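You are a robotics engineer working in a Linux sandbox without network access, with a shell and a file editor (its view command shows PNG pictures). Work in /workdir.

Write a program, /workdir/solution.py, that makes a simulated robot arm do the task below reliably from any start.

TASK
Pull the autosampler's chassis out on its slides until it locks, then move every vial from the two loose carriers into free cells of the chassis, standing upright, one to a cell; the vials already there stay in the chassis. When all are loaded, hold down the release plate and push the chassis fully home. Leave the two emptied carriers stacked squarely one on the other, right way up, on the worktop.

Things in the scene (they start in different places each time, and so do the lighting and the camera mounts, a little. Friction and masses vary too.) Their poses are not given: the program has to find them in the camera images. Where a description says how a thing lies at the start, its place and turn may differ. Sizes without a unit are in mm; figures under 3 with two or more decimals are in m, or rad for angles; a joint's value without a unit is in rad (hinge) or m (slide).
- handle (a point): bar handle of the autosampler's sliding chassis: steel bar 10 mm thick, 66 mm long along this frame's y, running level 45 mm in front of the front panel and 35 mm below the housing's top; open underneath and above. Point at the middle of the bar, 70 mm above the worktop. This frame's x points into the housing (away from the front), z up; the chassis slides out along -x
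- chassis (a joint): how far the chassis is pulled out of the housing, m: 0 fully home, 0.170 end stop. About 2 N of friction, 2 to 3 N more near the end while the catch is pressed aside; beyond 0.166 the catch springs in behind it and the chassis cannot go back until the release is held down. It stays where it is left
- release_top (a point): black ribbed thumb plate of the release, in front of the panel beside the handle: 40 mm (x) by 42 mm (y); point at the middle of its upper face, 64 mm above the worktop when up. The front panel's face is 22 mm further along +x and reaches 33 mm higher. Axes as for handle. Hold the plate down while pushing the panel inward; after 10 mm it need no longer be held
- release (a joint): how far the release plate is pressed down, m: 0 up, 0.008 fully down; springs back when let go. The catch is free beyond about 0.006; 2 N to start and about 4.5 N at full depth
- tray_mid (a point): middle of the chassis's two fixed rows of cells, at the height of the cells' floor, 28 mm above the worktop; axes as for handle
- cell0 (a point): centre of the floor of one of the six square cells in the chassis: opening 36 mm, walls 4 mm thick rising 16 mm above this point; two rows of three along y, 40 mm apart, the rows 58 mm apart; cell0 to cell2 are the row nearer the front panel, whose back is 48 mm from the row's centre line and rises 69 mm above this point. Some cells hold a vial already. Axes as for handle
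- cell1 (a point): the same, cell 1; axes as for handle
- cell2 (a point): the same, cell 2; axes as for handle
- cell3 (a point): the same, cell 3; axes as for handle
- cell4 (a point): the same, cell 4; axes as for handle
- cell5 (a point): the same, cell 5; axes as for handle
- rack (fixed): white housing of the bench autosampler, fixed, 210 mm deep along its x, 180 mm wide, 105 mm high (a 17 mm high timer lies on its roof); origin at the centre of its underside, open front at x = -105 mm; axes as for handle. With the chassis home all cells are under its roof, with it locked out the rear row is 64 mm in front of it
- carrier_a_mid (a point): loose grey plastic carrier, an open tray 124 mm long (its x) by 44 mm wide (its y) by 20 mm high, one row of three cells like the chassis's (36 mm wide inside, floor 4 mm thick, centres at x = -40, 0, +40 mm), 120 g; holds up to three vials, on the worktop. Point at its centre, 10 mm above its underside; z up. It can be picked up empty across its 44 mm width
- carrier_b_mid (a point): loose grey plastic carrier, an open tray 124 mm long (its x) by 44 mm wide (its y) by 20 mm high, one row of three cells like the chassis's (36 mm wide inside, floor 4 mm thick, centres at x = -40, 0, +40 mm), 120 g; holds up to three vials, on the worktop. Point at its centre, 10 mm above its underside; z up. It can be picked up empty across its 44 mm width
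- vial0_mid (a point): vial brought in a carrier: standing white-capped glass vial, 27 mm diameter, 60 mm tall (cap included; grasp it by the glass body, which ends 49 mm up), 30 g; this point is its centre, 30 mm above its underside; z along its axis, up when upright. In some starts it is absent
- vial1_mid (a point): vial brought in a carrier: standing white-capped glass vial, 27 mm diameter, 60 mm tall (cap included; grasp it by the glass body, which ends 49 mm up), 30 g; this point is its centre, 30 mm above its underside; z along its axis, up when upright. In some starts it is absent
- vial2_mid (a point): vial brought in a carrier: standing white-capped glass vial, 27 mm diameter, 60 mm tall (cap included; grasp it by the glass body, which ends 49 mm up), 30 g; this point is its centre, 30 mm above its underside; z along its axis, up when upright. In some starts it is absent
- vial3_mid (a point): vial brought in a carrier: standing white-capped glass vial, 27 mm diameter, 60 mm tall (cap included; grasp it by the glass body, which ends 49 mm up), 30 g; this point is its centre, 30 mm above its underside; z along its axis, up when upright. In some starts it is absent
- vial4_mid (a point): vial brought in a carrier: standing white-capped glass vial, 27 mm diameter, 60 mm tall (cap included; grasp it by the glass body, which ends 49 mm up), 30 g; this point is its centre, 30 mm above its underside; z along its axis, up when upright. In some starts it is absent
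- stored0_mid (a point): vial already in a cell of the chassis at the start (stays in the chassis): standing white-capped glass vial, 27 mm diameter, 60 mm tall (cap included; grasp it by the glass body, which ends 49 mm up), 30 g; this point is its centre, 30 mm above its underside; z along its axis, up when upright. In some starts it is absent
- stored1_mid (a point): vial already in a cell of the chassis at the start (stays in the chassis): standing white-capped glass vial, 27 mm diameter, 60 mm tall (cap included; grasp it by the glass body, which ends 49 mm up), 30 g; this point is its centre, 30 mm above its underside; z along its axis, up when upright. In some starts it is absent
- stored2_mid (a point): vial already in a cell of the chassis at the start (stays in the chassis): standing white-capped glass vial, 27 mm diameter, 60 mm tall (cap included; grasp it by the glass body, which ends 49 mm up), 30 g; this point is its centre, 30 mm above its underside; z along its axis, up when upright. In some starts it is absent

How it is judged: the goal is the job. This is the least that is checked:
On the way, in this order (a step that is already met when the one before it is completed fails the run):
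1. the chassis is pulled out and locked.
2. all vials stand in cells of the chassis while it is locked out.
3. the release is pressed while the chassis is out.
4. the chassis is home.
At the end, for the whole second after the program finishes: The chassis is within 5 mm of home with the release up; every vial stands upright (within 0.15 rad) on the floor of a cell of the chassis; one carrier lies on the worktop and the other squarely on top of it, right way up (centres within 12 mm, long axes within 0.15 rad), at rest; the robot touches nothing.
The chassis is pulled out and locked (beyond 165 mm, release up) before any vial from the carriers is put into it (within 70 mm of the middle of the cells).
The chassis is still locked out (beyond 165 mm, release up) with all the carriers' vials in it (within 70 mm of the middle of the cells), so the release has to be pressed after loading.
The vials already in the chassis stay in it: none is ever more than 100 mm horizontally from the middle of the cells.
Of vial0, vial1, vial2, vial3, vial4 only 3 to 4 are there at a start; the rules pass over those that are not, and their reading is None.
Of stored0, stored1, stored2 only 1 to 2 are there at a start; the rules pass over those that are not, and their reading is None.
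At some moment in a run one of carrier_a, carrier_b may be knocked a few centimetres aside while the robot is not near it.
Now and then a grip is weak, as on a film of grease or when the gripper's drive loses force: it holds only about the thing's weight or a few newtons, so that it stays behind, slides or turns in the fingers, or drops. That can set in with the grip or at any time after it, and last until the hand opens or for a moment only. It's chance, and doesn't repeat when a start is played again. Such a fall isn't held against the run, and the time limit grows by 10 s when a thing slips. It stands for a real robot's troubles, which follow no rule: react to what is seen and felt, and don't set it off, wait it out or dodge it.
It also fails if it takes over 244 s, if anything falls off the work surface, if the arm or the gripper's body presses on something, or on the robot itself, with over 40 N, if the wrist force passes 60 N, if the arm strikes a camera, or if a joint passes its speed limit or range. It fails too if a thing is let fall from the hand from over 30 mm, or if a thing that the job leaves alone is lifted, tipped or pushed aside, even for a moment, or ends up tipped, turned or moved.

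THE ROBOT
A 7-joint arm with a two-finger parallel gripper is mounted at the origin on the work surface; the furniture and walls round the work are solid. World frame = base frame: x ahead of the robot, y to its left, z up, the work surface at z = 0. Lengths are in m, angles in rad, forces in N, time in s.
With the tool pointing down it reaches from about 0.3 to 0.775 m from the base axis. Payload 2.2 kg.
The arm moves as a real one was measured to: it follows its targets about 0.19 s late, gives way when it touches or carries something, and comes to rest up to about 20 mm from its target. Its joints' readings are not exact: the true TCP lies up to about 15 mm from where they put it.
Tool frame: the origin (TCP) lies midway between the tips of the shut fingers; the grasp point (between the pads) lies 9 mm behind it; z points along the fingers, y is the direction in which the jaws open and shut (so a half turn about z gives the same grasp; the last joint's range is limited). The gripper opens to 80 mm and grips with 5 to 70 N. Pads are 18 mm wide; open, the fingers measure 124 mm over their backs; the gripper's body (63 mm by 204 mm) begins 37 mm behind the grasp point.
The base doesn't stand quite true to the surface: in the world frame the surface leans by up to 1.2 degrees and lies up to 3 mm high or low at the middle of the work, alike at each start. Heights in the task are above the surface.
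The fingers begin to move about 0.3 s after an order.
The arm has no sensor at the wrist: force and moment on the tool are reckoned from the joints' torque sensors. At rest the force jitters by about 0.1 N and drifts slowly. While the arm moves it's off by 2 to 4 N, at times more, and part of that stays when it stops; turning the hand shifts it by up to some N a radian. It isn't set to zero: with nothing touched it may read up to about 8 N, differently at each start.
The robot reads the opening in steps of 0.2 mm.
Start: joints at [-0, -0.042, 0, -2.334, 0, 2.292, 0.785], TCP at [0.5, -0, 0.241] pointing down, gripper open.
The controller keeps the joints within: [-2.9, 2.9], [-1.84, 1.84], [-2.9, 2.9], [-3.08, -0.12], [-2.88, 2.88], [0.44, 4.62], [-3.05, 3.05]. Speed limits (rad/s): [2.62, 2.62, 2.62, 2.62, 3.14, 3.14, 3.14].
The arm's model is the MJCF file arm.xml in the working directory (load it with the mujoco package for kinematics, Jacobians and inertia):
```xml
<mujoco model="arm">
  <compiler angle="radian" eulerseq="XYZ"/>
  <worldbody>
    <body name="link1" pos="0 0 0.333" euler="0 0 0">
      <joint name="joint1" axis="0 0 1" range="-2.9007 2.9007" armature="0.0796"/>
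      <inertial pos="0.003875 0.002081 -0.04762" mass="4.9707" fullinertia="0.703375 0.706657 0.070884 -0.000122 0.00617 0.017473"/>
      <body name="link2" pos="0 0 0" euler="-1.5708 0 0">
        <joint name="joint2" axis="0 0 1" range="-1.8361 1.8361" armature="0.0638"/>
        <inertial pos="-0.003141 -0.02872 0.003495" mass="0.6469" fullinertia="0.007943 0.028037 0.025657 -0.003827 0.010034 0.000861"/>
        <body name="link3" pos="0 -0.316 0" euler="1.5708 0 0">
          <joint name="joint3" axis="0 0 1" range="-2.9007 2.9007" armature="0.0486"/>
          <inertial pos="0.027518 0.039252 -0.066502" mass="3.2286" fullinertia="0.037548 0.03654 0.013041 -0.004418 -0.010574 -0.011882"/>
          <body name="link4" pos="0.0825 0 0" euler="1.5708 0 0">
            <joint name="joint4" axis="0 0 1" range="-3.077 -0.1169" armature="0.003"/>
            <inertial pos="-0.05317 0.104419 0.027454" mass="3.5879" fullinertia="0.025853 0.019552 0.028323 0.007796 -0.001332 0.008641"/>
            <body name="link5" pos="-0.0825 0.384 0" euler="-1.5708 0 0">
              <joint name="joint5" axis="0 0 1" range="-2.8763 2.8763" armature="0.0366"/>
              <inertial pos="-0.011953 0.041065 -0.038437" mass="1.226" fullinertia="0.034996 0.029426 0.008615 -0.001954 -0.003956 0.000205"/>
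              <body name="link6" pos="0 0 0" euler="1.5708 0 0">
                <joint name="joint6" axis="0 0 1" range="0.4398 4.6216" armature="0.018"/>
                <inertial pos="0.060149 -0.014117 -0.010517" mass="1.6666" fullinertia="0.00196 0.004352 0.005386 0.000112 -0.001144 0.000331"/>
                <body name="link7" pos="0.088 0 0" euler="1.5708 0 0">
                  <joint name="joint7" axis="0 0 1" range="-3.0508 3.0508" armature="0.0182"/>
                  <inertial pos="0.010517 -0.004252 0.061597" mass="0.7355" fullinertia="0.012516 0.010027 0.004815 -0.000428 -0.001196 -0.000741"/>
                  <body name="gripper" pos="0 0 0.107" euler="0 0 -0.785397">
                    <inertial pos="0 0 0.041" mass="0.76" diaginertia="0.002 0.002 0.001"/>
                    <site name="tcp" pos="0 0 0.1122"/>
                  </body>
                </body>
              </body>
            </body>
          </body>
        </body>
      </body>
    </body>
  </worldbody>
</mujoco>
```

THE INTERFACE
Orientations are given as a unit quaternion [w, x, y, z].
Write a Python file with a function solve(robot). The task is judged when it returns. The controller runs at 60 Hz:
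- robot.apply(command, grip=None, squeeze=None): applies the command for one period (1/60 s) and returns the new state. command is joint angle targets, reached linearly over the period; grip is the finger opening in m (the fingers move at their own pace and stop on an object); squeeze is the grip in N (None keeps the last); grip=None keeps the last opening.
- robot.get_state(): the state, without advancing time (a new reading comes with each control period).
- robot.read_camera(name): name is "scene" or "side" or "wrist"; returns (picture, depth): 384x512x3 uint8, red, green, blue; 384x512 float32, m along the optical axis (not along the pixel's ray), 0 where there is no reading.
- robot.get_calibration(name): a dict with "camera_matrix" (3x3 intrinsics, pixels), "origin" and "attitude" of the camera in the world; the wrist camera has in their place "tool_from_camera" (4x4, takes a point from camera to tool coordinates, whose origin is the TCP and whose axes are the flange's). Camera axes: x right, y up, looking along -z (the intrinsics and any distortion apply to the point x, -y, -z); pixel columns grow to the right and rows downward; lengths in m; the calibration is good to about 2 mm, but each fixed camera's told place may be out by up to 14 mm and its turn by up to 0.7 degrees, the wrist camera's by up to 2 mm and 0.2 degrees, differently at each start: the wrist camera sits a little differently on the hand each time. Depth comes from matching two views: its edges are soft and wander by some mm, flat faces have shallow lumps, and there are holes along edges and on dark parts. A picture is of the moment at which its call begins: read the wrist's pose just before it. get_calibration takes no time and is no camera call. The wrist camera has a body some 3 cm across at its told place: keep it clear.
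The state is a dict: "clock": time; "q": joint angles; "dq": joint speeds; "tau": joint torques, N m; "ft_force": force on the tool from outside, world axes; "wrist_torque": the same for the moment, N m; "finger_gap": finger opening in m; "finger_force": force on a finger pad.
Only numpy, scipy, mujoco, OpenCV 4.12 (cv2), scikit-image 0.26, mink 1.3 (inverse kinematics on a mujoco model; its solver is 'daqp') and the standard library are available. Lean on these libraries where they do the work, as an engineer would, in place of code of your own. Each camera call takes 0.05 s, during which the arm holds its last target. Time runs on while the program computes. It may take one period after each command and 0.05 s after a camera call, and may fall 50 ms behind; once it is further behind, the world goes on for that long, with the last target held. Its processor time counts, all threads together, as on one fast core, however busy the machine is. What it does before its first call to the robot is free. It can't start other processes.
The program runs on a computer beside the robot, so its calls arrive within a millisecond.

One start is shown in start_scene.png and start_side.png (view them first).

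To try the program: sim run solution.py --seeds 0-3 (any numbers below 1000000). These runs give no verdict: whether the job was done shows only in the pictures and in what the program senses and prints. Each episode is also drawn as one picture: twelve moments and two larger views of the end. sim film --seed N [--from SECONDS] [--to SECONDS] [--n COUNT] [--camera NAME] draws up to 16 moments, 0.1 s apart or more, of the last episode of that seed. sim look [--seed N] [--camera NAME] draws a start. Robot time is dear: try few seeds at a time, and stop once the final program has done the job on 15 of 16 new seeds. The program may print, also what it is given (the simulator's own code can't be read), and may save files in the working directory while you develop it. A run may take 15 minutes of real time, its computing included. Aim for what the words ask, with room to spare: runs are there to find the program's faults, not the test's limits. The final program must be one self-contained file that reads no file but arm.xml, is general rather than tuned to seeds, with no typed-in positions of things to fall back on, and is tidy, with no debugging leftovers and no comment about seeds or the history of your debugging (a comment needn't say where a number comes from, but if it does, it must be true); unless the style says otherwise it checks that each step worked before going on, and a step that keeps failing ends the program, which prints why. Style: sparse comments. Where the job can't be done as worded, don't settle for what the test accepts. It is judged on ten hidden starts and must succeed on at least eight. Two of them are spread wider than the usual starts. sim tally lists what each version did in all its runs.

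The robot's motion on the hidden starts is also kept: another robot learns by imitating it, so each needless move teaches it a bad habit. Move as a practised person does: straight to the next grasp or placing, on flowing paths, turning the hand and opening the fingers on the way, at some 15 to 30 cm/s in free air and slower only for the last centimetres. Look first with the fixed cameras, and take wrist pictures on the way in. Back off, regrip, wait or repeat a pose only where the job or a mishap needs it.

View /workdir/start_scene.png

View /workdir/start_side.png

```bash
cd /workdir; ls -la; sim --help; nproc; python -c "import matplotlib; print(matplotlib.__version__)"; python --version
```

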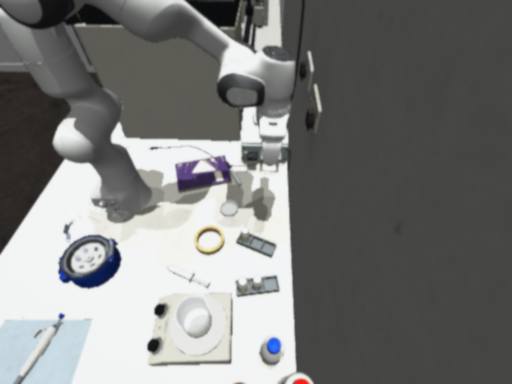

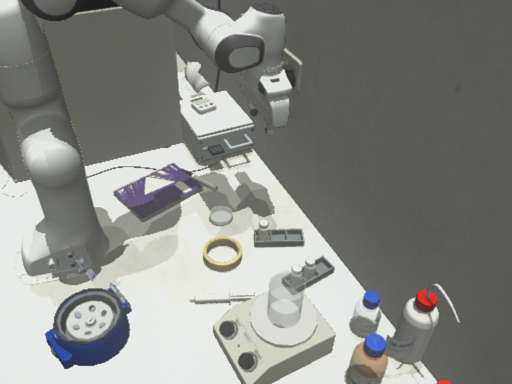

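```text
total 484
drwxr-xr-x  3 agent agent   4096 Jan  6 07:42 .
drwxr-xr-x 23 root  root    4096 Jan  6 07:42 ..
-rw-r--r--  1 agent agent   2541 Jan  1  1970 arm.xml
drwxr-xr-x  2 agent agent   4096 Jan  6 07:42 pics
-rw-r--r--  1 agent agent 208341 Jan  1  1970 start_scene.png
-rw-r--r--  1 agent agent 266961 Jan  1  1970 start_side.png
usage: sim [-h] {run,look,film,tally} ...

positional arguments:
  {run,look,film,tally}

options:
  -h, --help            show this help message and exit
4
Python 3.13.15
Traceback (most recent call last):
  File "<string>", line 1, in <module>
    import matplotlib; print(matplotlib.__version__)
    ^^^^^^^^^^^^^^^^^
ModuleNotFoundError: No module named 'matplotlib'
```

```bash
cd /workdir; for c in run look film tally; do sim $c --help; done; ls pics; sim look --seed 1; sim look --seed 2 --camera wrist; ls pics
```

```text
usage: sim run [-h] [--seeds SEEDS] [--film] program

positional arguments:
  program

options:
  -h, --help     show this help message and exit
  --seeds SEEDS
  --film
usage: sim look [-h] [--seed SEED] [--camera CAMERA]

options:
  -h, --help       show this help message and exit
  --seed SEED
  --camera CAMERA
usage: sim film [-h] [--seed SEED] [--from START] [--to STOP] [--n N]
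                [--camera CAMERA]

options:
  -h, --help       show this help message and exit
  --seed SEED
  --from START
  --to STOP
  --n N
  --camera CAMERA
usage: sim tally [-h] [program]

positional arguments:
  program

options:
  -h, --help  show this help message and exit
picture: /workdir/pics/look_1.png
picture: /workdir/pics/look_2.png
look_1.png
look_2.png
```

View /workdir/pics/look_1.png

View /workdir/pics/look_2.png

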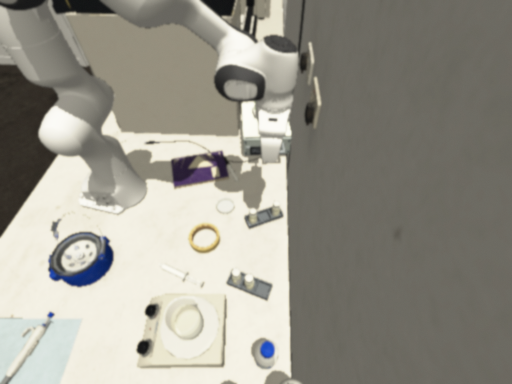

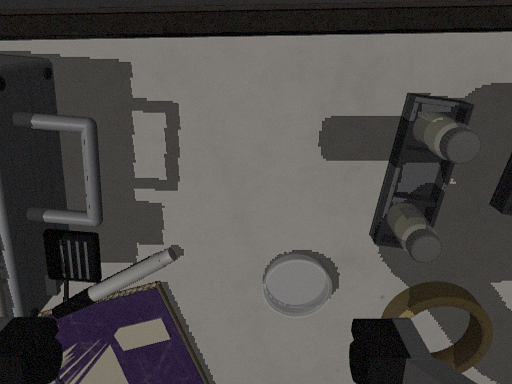

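```bash
cd /workdir; mkdir -p data; cat > cap.py <<'E'
import numpy as np, pickle, os, time
def solve(robot):
    d={'state':robot.get_state()}
    for n in ['scene','side','wrist']:
        d[n]=robot.read_camera(n); d[n+'_cal']=robot.get_calibration(n)
    k=len([f for f in os.listdir('data') if f.startswith('start')])
    pickle.dump(d,open('data/start_%d_%d.pkl'%(k,os.getpid()),'wb'))
    print(k,os.getpid(),d['state'],[d[n+'_cal'] for n in ['scene','side','wrist']])
E
time sim run cap.py --seeds 0-0; ls data
```

```text
seed 0: ran (1.45 s)
  peaks (forces smoothed over 0.04 s; joint_speed as a share of its limit): {'wrist_N': 0.04, 'joint_speed': 0.0}
  printed:
    0 934 {'clock': 0.0, 'q': array([-1.13582129e-04, -4.05422646e-02,  1.25991265e-04, -2.33474211e+00,
           -1.63951112e-07,  2.29246194e+00,  7.85425594e-01]), 'dq': array([-0.00210169, -0.00094398, -0.00184055, -0.00108375,  0.00067535,
            0.00297723,  0.00048328]), 'tau': array([ -1.18099529, -29.53573072,  -1.1449149 ,  21.66548269,
             0.10264626,   2.03919791,  -0.04109632]), 'ft_force': array([ 2.72303731,  3.1319588 , -5.11196055]), 'wrist_torque': array([ 0.28730588, -0.40994252, -0.09944712]), 'finger_force': 0.0, 'finger_gap': 0.080562} [{'camera_matrix': array([[275.17352822,   0.        , 253.36941993],
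           [  0.        , 275.17352822, 193.04092952],
           [  0.        ,   0.        ,   1.        ]]), 'origin': array([ 0.46219253, -0.59517633,  0.78508423]), 'attitude': array([0.9457315 , 0.32276153, 0.01567161, 0.03422448])}, {'camera_matrix': array([[507.31827592,   0.        , 247.2742006 ],
           [  0.        , 507.31827592, 186.69978143],
           [  0.        ,   0.        ,   1.        ]]), 'origin': array([-0.02281074, -0.93959304,  0.91637554]), 'attitude': array([ 0.8826172 ,  0.40863538, -0.0949301 , -0.21211386])}, {'camera_matrix': array([[409.43130691,   0.        , 256.41216187],
           [  0.        , 409.43130691, 193.27989289],
           [  0.        ,   0.        ,   1.        ]]), 'tool_from_camera': array([[-1.03916933e-03,  9.39424329e-01,  3.42754796e-01,
             7.40755758e-02],
           [ 9.99999321e-01,  7.95514325e-04,  8.51463239e-04,
             1.57111738e-02],
           [ 5.27218931e-04,  3.42755448e-01, -9.39424518e-01,
            -9.32944009e-02],
           [ 0.00000000e+00,  0.00000000e+00,  0.00000000e+00,
             1.00000000e+00]])}]
1 run
start_0_934.pkl

real	0m5.651s
user	0m0.029s
sys	0m0.011s
```

```bash
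cd /workdir; sed -i 's/    print(k.*/    print(k,os.getpid())/' cap.py; time sim run cap.py --seeds 1-11 | grep -v peaks; ls data pics
```

```text
seed 1: ran (1.45 s)
  printed:
    1 963
seed 2: ran (1.45 s)
  printed:
    3 965
seed 3: ran (1.45 s)
  printed:
    2 967
seed 4: ran (1.45 s)
  printed:
    4 972
seed 5: ran (1.45 s)
  printed:
    5 998
seed 6: ran (1.45 s)
  printed:
    6 1001
seed 7: ran (1.45 s)
  printed:
    7 1004
seed 8: ran (1.45 s)
  printed:
    8 1007
seed 9: ran (1.45 s)
  printed:
    10 1030
seed 10: ran (1.45 s)
  printed:
    9 1033
seed 11: ran (1.45 s)
  printed:
    11 1036
11 run
data:
start_0_934.pkl
start_10_1030.pkl
start_11_1036.pkl
start_1_963.pkl
start_2_967.pkl
start_3_965.pkl
start_4_972.pkl
start_5_998.pkl
start_6_1001.pkl
start_7_1004.pkl
start_8_1007.pkl
start_9_1033.pkl

pics:
look_1.png
look_2.png

real	0m19.578s
user	0m0.032s
sys	0m0.008s
```

```bash
cd /workdir/data; mv start_0_934.pkl s0.pkl; mv start_1_963.pkl s1.pkl; mv start_3_965.pkl s2.pkl; mv start_2_967.pkl s3.pkl; for i in 4 5 6 7 8 11; do mv start_${i}_*.pkl s$i.pkl; done; mv start_10_* s9.pkl; mv start_9_* s10.pkl; cd ..
cat > v.py <<'E'
import numpy as np,pickle,cv2,mujoco
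from scipy.spatial.transform import Rotation as R
m=mujoco.MjModel.from_xml_path('arm.xml');dd=mujoco.MjData(m)
def fk(q):
    dd.qpos[:]=q;mujoco.mj_kinematics(m,dd);T=np.eye(4);T[:3,:3]=dd.site_xmat[0].reshape(3,3);T[:3,3]=dd.site_xpos[0];return T
def cloud(img,cal,q=None):
    rgb,z=img;K=cal['camera_matrix']
    if 'origin' in cal:
        T=np.eye(4);T[:3,:3]=R.from_quat(cal['attitude'],scalar_first=True).as_matrix();T[:3,3]=cal['origin']
    else:T=fk(q)@cal['tool_from_camera']
    v,u=np.mgrid[:384,:512]
    p=np.stack([(u-K[0,2])/K[0,0]*z,-(v-K[1,2])/K[1,1]*z,-z],-1)
    return p@T[:3,:3].T+T[:3,3],z>0
def top(P,ok,rgb,x0=.2,x1=.75,y0=-.45,y1=.55,res=.002,zmax=.14):
    ok=ok&(P[...,2]<zmax);p=P[ok];c=rgb[ok];o=np.argsort(p[:,2]);p=p[o];c=c[o]
    H,W=int((x1-x0)/res),int((y1-y0)/res)
    i=((x1-p[:,0])/res).astype(int);j=((y1-p[:,1])/res).astype(int);k=(i>=0)&(i<H)&(j>=0)&(j<W)
    h=np.full((H,W),-1.);im=np.zeros((H,W,3),np.uint8);h[i[k],j[k]]=p[k,2];im[i[k],j[k]]=c[k]
    hc=cv2.applyColorMap(np.clip((h+.015)/.13*255,0,255).astype(np.uint8),cv2.COLORMAP_TURBO);hc[h==-1]=0
    return im[...,::-1],hc
if __name__=='__main__':
    D=[pickle.load(open(f'data/s{i}.pkl','rb')) for i in range(12)]
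    for n in ['scene','side','wrist']:
        cv2.imwrite(f'pics/all_{n}.png',np.vstack([np.hstack([D[r*4+c][n][0][...,::-1] for c in range(4)]) for r in range(3)]))
    d=D[0]
    cv2.imwrite('pics/top.png',np.vstack([np.hstack(top(*cloud(d[n],d[n+'_cal'],d['state']['q']),d[n][0],res=.00125 if 0 else .002)) for n in ['scene','side','wrist']]))
    for d in D: print(d['scene_cal']['origin'],d['side_cal']['origin'],d['wrist_cal']['tool_from_camera'][:3,3],d['wrist_cal']['camera_matrix'][0])
E
python v.py
```

View /workdir/pics/all_side.png

View /workdir/pics/all_wrist.png

View /workdir/pics/top.png

```text
[ 0.46219253 -0.59517633  0.78508423] [-0.02281074 -0.93959304  0.91637554] [ 0.07407558  0.01571117 -0.0932944 ] [409.43130691   0.         256.41216187]
[ 0.48190305 -0.57451246  0.78016212] [-0.00538966 -0.93515023  0.94076828] [ 0.07407512  0.0157133  -0.09329199] [409.43130691   0.         256.41216187]
[ 0.45495502 -0.58902386  0.7855585 ] [ 0.00195707 -0.93531456  0.93738788] [ 0.07407872  0.01571672 -0.09328928] [409.43130691   0.         256.41216187]
[ 0.46703411 -0.57548437  0.79043611] [-0.02367183 -0.93422376  0.93506262] [ 0.07407613  0.01571283 -0.09329278] [409.43130691   0.         256.41216187]
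[ 0.4723775  -0.56688625  0.80874083] [-0.01675333 -0.93662605  0.94139104] [ 0.07407391  0.01571305 -0.09329193] [409.43130691   0.         256.41216187]
[ 0.47294717 -0.56248475  0.78281195] [ 0.00131632 -0.94623984  0.93132109] [ 0.07407904  0.01571539 -0.0932908 ] [409.43130691   0.         256.41216187]
[ 0.48141918 -0.56028477  0.80919921] [-0.02372861 -0.93679068  0.94685454] [ 0.07407507  0.01571302 -0.09329228] [409.43130691   0.         256.41216187]
[ 0.44625246 -0.58199929  0.77659806] [-0.02295696 -0.95416155  0.91568121] [ 0.07407245  0.01571441 -0.09329006] [409.43130691   0.         256.41216187]
[ 0.45169286 -0.57075893  0.79943646] [ 0.00310404 -0.93565374  0.93935149] [ 0.07407821  0.01571698 -0.09328886] [409.43130691   0.         256.41216187]
[ 0.45389051 -0.55869658  0.78130605] [-0.00559355 -0.95670839  0.92111006] [ 0.07407919  0.01571511 -0.09329115] [409.43130691   0.         256.41216187]
[ 0.44897723 -0.56680835  0.78128607] [-0.00893585 -0.91239633  0.92142981] [ 0.07407628  0.01571239 -0.09329328] [409.43130691   0.         256.41216187]
[ 0.44780708 -0.56912621  0.79937673] [-0.01492589 -0.94288469  0.93030401] [ 0.07407641  0.0157176  -0.09328769] [409.43130691   0.         256.41216187]
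```

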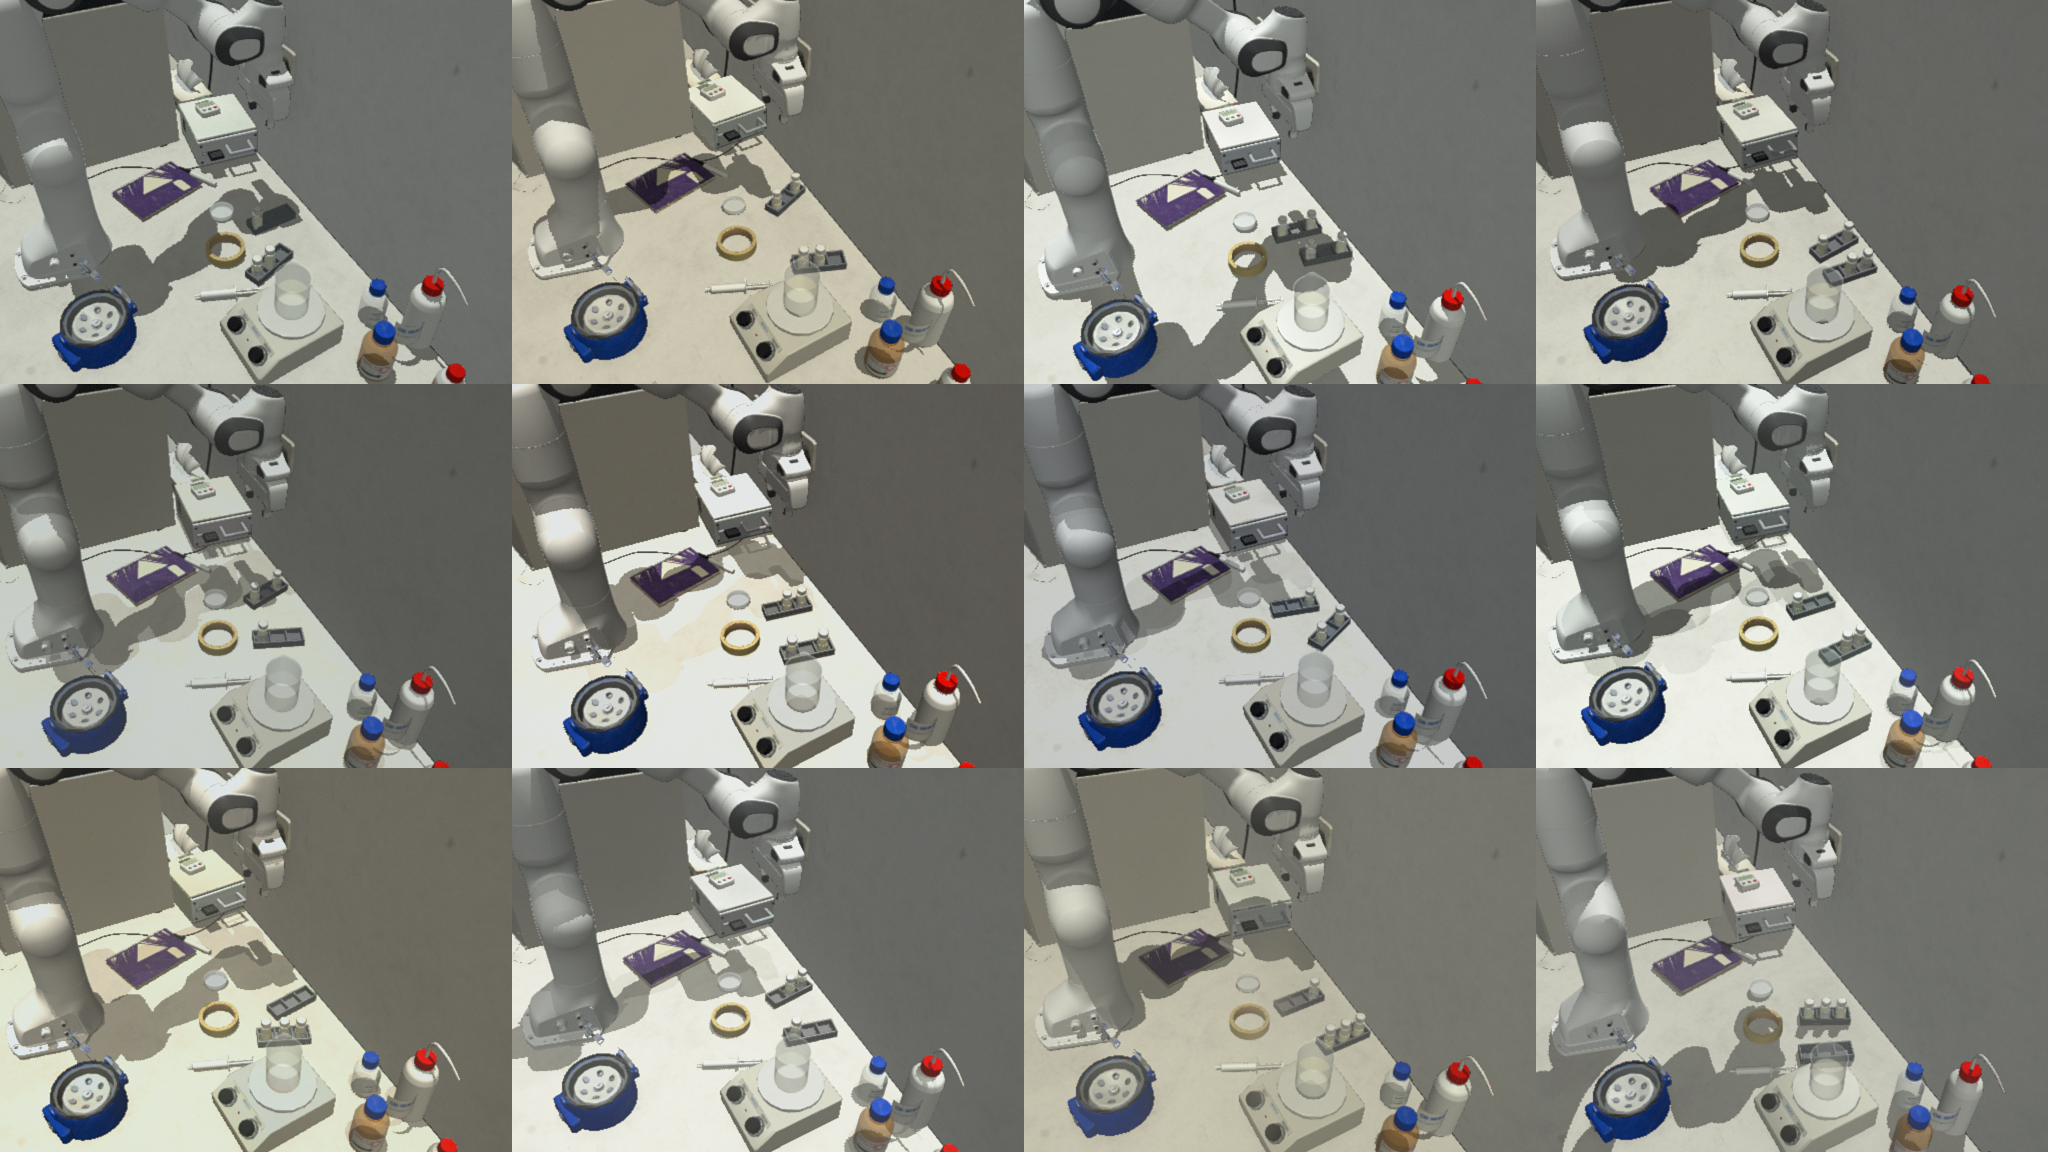

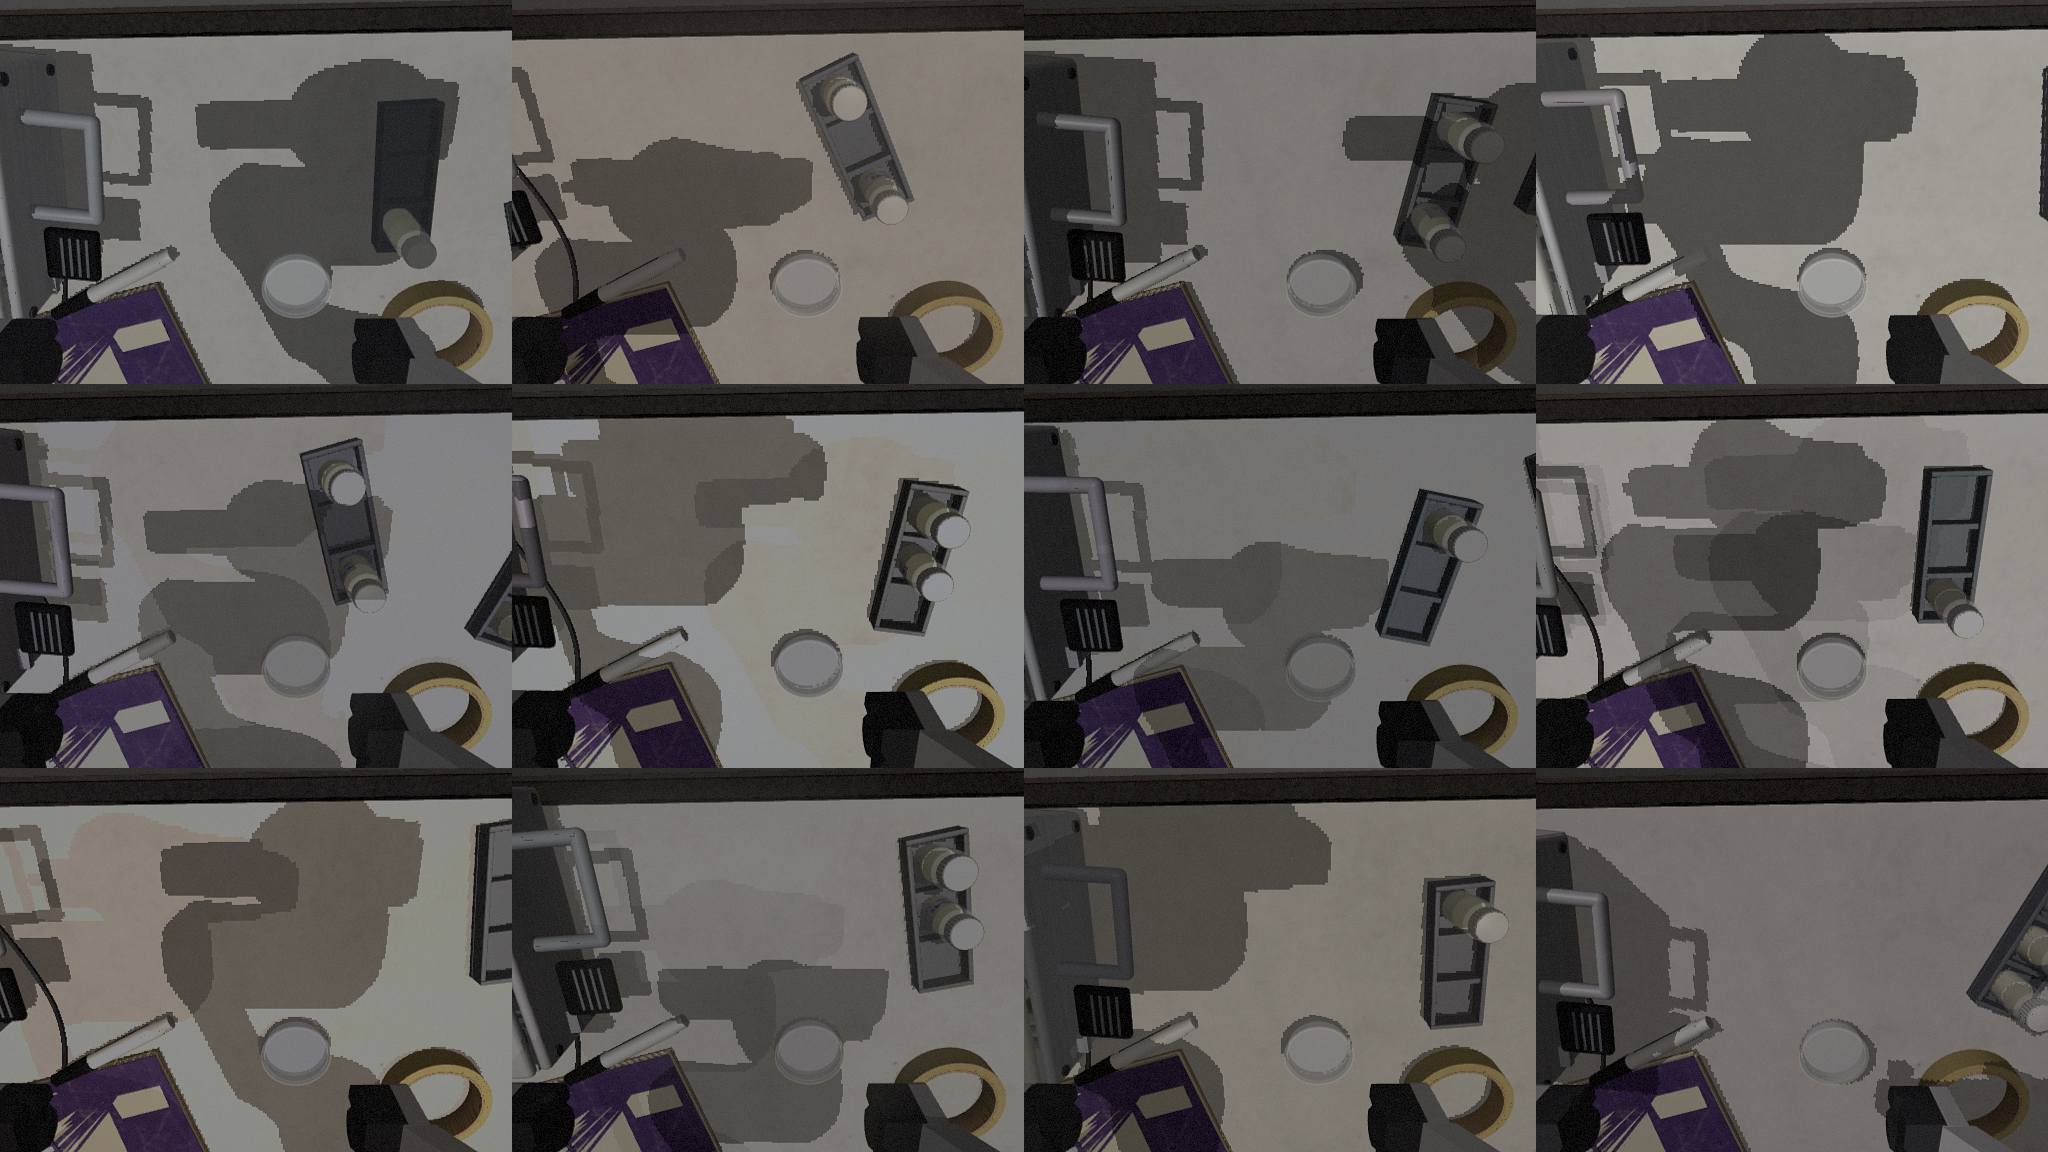

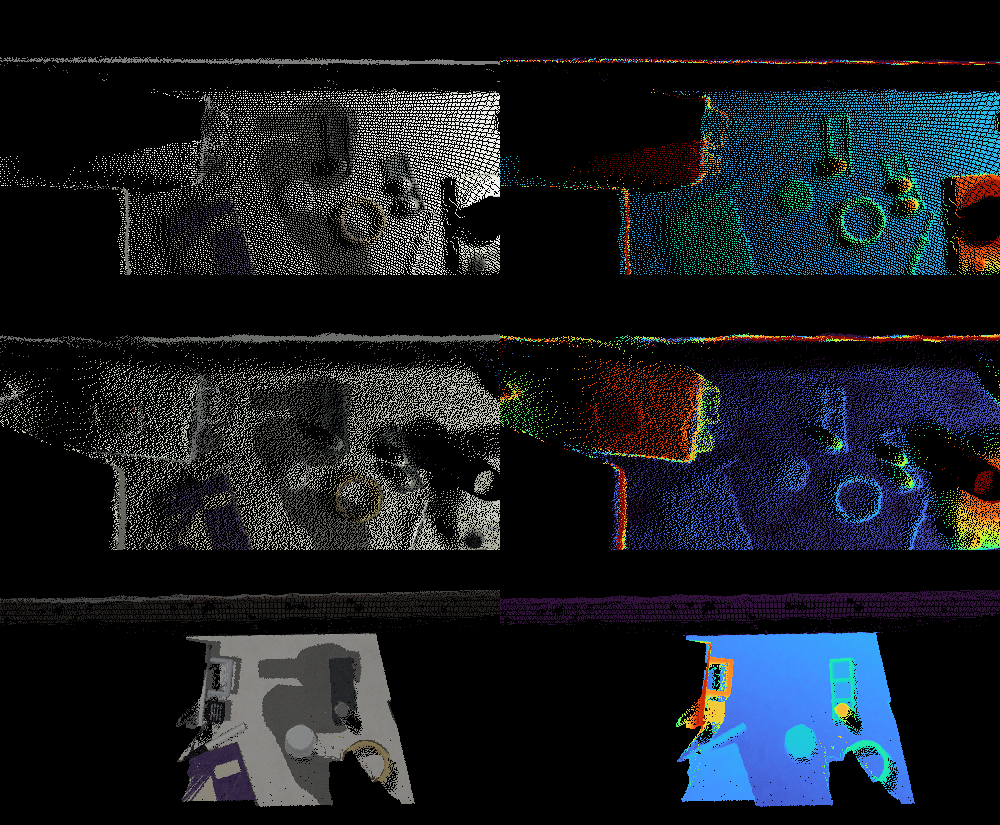

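```bash
cd /workdir; cat > a1.py <<'E'
from v import *
def plane(p):
    c=np.array([0,0,np.median(p[:,2])]);A=np.c_[p[:,:2]-[.45,0],np.ones(len(p))]
    for t in [.02,.01,.005,.003,.003]:
        k=abs(A@c-p[:,2])<t;c=np.linalg.lstsq(A[k],p[k,2],rcond=None)[0]
    return c,np.std((A@c-p[:,2])[k])
np.set_printoptions(precision=4,suppress=True,linewidth=150)
if __name__=='__main__':
  for i in range(12):
    d=pickle.load(open(f'data/s{i}.pkl','rb'))
    for n in ['scene','side','wrist']:
        P,ok=cloud(d[n],d[n+'_cal'],d['state']['q']);p=P[ok]
        t=p[(p[:,0]>.25)&(p[:,0]<.57)&(abs(p[:,1])<.3)&(abs(p[:,2])<.04)]
        w=p[(p[:,0]>.59)&(p[:,2]>.0)&(p[:,2]<.3)&(abs(p[:,1])<.3)]
        c,s=plane(t)
        print(n,c,'%.4f'%s,'%.3f'%(np.median(w[:,0]) if len(w) else 0),end=' | ')
    print()
  d=pickle.load(open(f'data/s2.pkl','rb'))
  cv2.imwrite('pics/t.png',np.vstack(top(*cloud(d['wrist'],d['wrist_cal'],d['state']['q']),d['wrist'][0],.3,.6,-.22,.2,res=.0008)).repeat(2,0).repeat(2,1))
E
python a1.py
cat > id.py <<'E'
import numpy as np,pickle,mujoco,os
from scipy.spatial.transform import Rotation as R
m=mujoco.MjModel.from_xml_path('arm.xml');d=mujoco.MjData(m)
def fk(q):
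    d.qpos[:]=q;mujoco.mj_kinematics(m,d);mujoco.mj_comPos(m,d);J=np.zeros((6,7));mujoco.mj_jacSite(m,d,J[:3],J[3:],0)
    return d.site_xpos[0].copy(),d.site_xmat[0].reshape(3,3).copy(),J
def ik(p,yaw,q):
    Rt=(R.from_euler('z',yaw)*R.from_euler('x',np.pi)).as_matrix()
    for i in range(4):
        pp,RR,J=fk(q);e=np.r_[p-pp,R.from_matrix(Rt@RR.T).as_rotvec()]
        q=q+np.linalg.pinv(J)@e
    return q
def solve(robot):
    s=robot.get_state();q=s['q'].copy();log=[];pics=[]
    cur=np.r_[fk(q)[0],0]
    def go(t,T,hold=.6,grip=None,pic=True):
        nonlocal q,cur,s
        t=np.array(t,float);n=int(T*60)
        for i in range(n+int(hold*60)):
            u=min(1,(i+1)/n);u=u**3*(10-15*u+6*u*u);x=cur+(t-cur)*u
            q=ik(x[:3],x[3],q);s=robot.apply(q,grip);log.append((q.copy(),s))
        cur=t
        if pic:pics.append((s,robot.read_camera('wrist'),robot.read_camera('side'),robot.read_camera('scene')))
    go([.45,.08,.25,0],1)
    go([.45,.08,.22,np.pi],2.6,grip=.04)
    go([.47,.08,.15,np.pi],1,grip=0)
    go([.48,-.13,.16,np.pi],1.3,grip=.04)
    go([.48,-.13,.11,np.pi],1.5)
    go([.485,-.125,.11,np.pi],1,pic=False)
    go([.46,-.22,.2,np.pi-.4],1.2,grip=.08)
    go([.42,.0,.2,np.pi-.2],1.2)
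    go([.5,.0,.14,np.pi],1.,grip=.027)
    pickle.dump((log,pics,{n:robot.get_calibration(n) for n in ['wrist','side','scene']}),open('data/id.pkl','wb'))
E
sim run id.py --seeds 2
```

View /workdir/pics/t.png

```text
scene [ 0.0079 -0.0026  0.0167] 0.0015 0.624 | side [-0.0021 -0.0068 -0.0075] 0.0016 0.623 | wrist [ 0.0331 -0.0172  0.0057] 0.0008 0.000 | 
scene [ 0.0183 -0.0033 -0.0009] 0.0015 0.633 | side [ 0.0048 -0.0113 -0.0071] 0.0016 0.631 | wrist [ 0.0328 -0.019   0.0059] 0.0008 0.000 | 
scene [ 0.0154  0.0005 -0.0017] 0.0015 0.622 | side [ 0.024  -0.007   0.0054] 0.0016 0.638 | wrist [ 0.0336 -0.0216  0.004 ] 0.0008 0.000 | 
scene [ 0.0184 -0.0179 -0.0082] 0.0015 0.627 | side [ 0.0196 -0.0246 -0.0079] 0.0016 0.635 | wrist [ 0.0324 -0.0182  0.0059] 0.0008 0.000 | 
scene [ 0.0071 -0.0124  0.0047] 0.0015 0.618 | side [ 0.0117 -0.0085 -0.0037] 0.0016 0.624 | wrist [ 0.0327 -0.019   0.0014] 0.0008 0.000 | 
scene [ 0.0121 -0.0177 -0.0044] 0.0015 0.630 | side [ 0.0135 -0.0037  0.0106] 0.0016 0.621 | wrist [ 0.0337 -0.0202  0.0041] 0.0008 0.000 | 
scene [ 0.0214 -0.0105  0.0006] 0.0015 0.631 | side [ 0.0242 -0.012   0.0108] 0.0016 0.635 | wrist [ 0.0327 -0.0189  0.0061] 0.0008 0.000 | 
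scene [ 0.0095 -0.0089 -0.0011] 0.0015 0.623 | side [ 0.0086 -0.0104  0.0038] 0.0016 0.619 | wrist [ 0.0315 -0.0204  0.0061] 0.0008 0.000 | 
scene [ 0.0245 -0.0192 -0.0045] 0.0015 0.639 | side [ 0.0128 -0.0145 -0.003 ] 0.0016 0.629 | wrist [ 0.0331 -0.022   0.0048] 0.0008 0.000 | 
scene [ 0.0197 -0.0033  0.0045] 0.0014 0.620 | side [ 0.008  -0.0028 -0.0068] 0.0016 0.620 | wrist [ 0.0358 -0.0204  0.0059] 0.0008 0.591 | 
scene [ 0.0182 -0.0049  0.0073] 0.0014 0.632 | side [ 0.0031 -0.0058  0.0088] 0.0016 0.622 | wrist [ 0.0336 -0.0181  0.0038] 0.0008 0.000 | 
scene [ 0.0097 -0.0151 -0.0042] 0.0015 0.617 | side [ 0.0093 -0.0085  0.0098] 0.0016 0.631 | wrist [ 0.033  -0.0228  0.0037] 0.0008 0.000 | 
seed 2: ran (19.78 s, 0.08 s of it while the program computed)
  peaks (forces smoothed over 0.04 s; joint_speed as a share of its limit): {'wrist_N': 1.72, 'joint_speed': 0.67}
seed 2 drawn, picture: /workdir/pics/film_13_2.png
1 run
```

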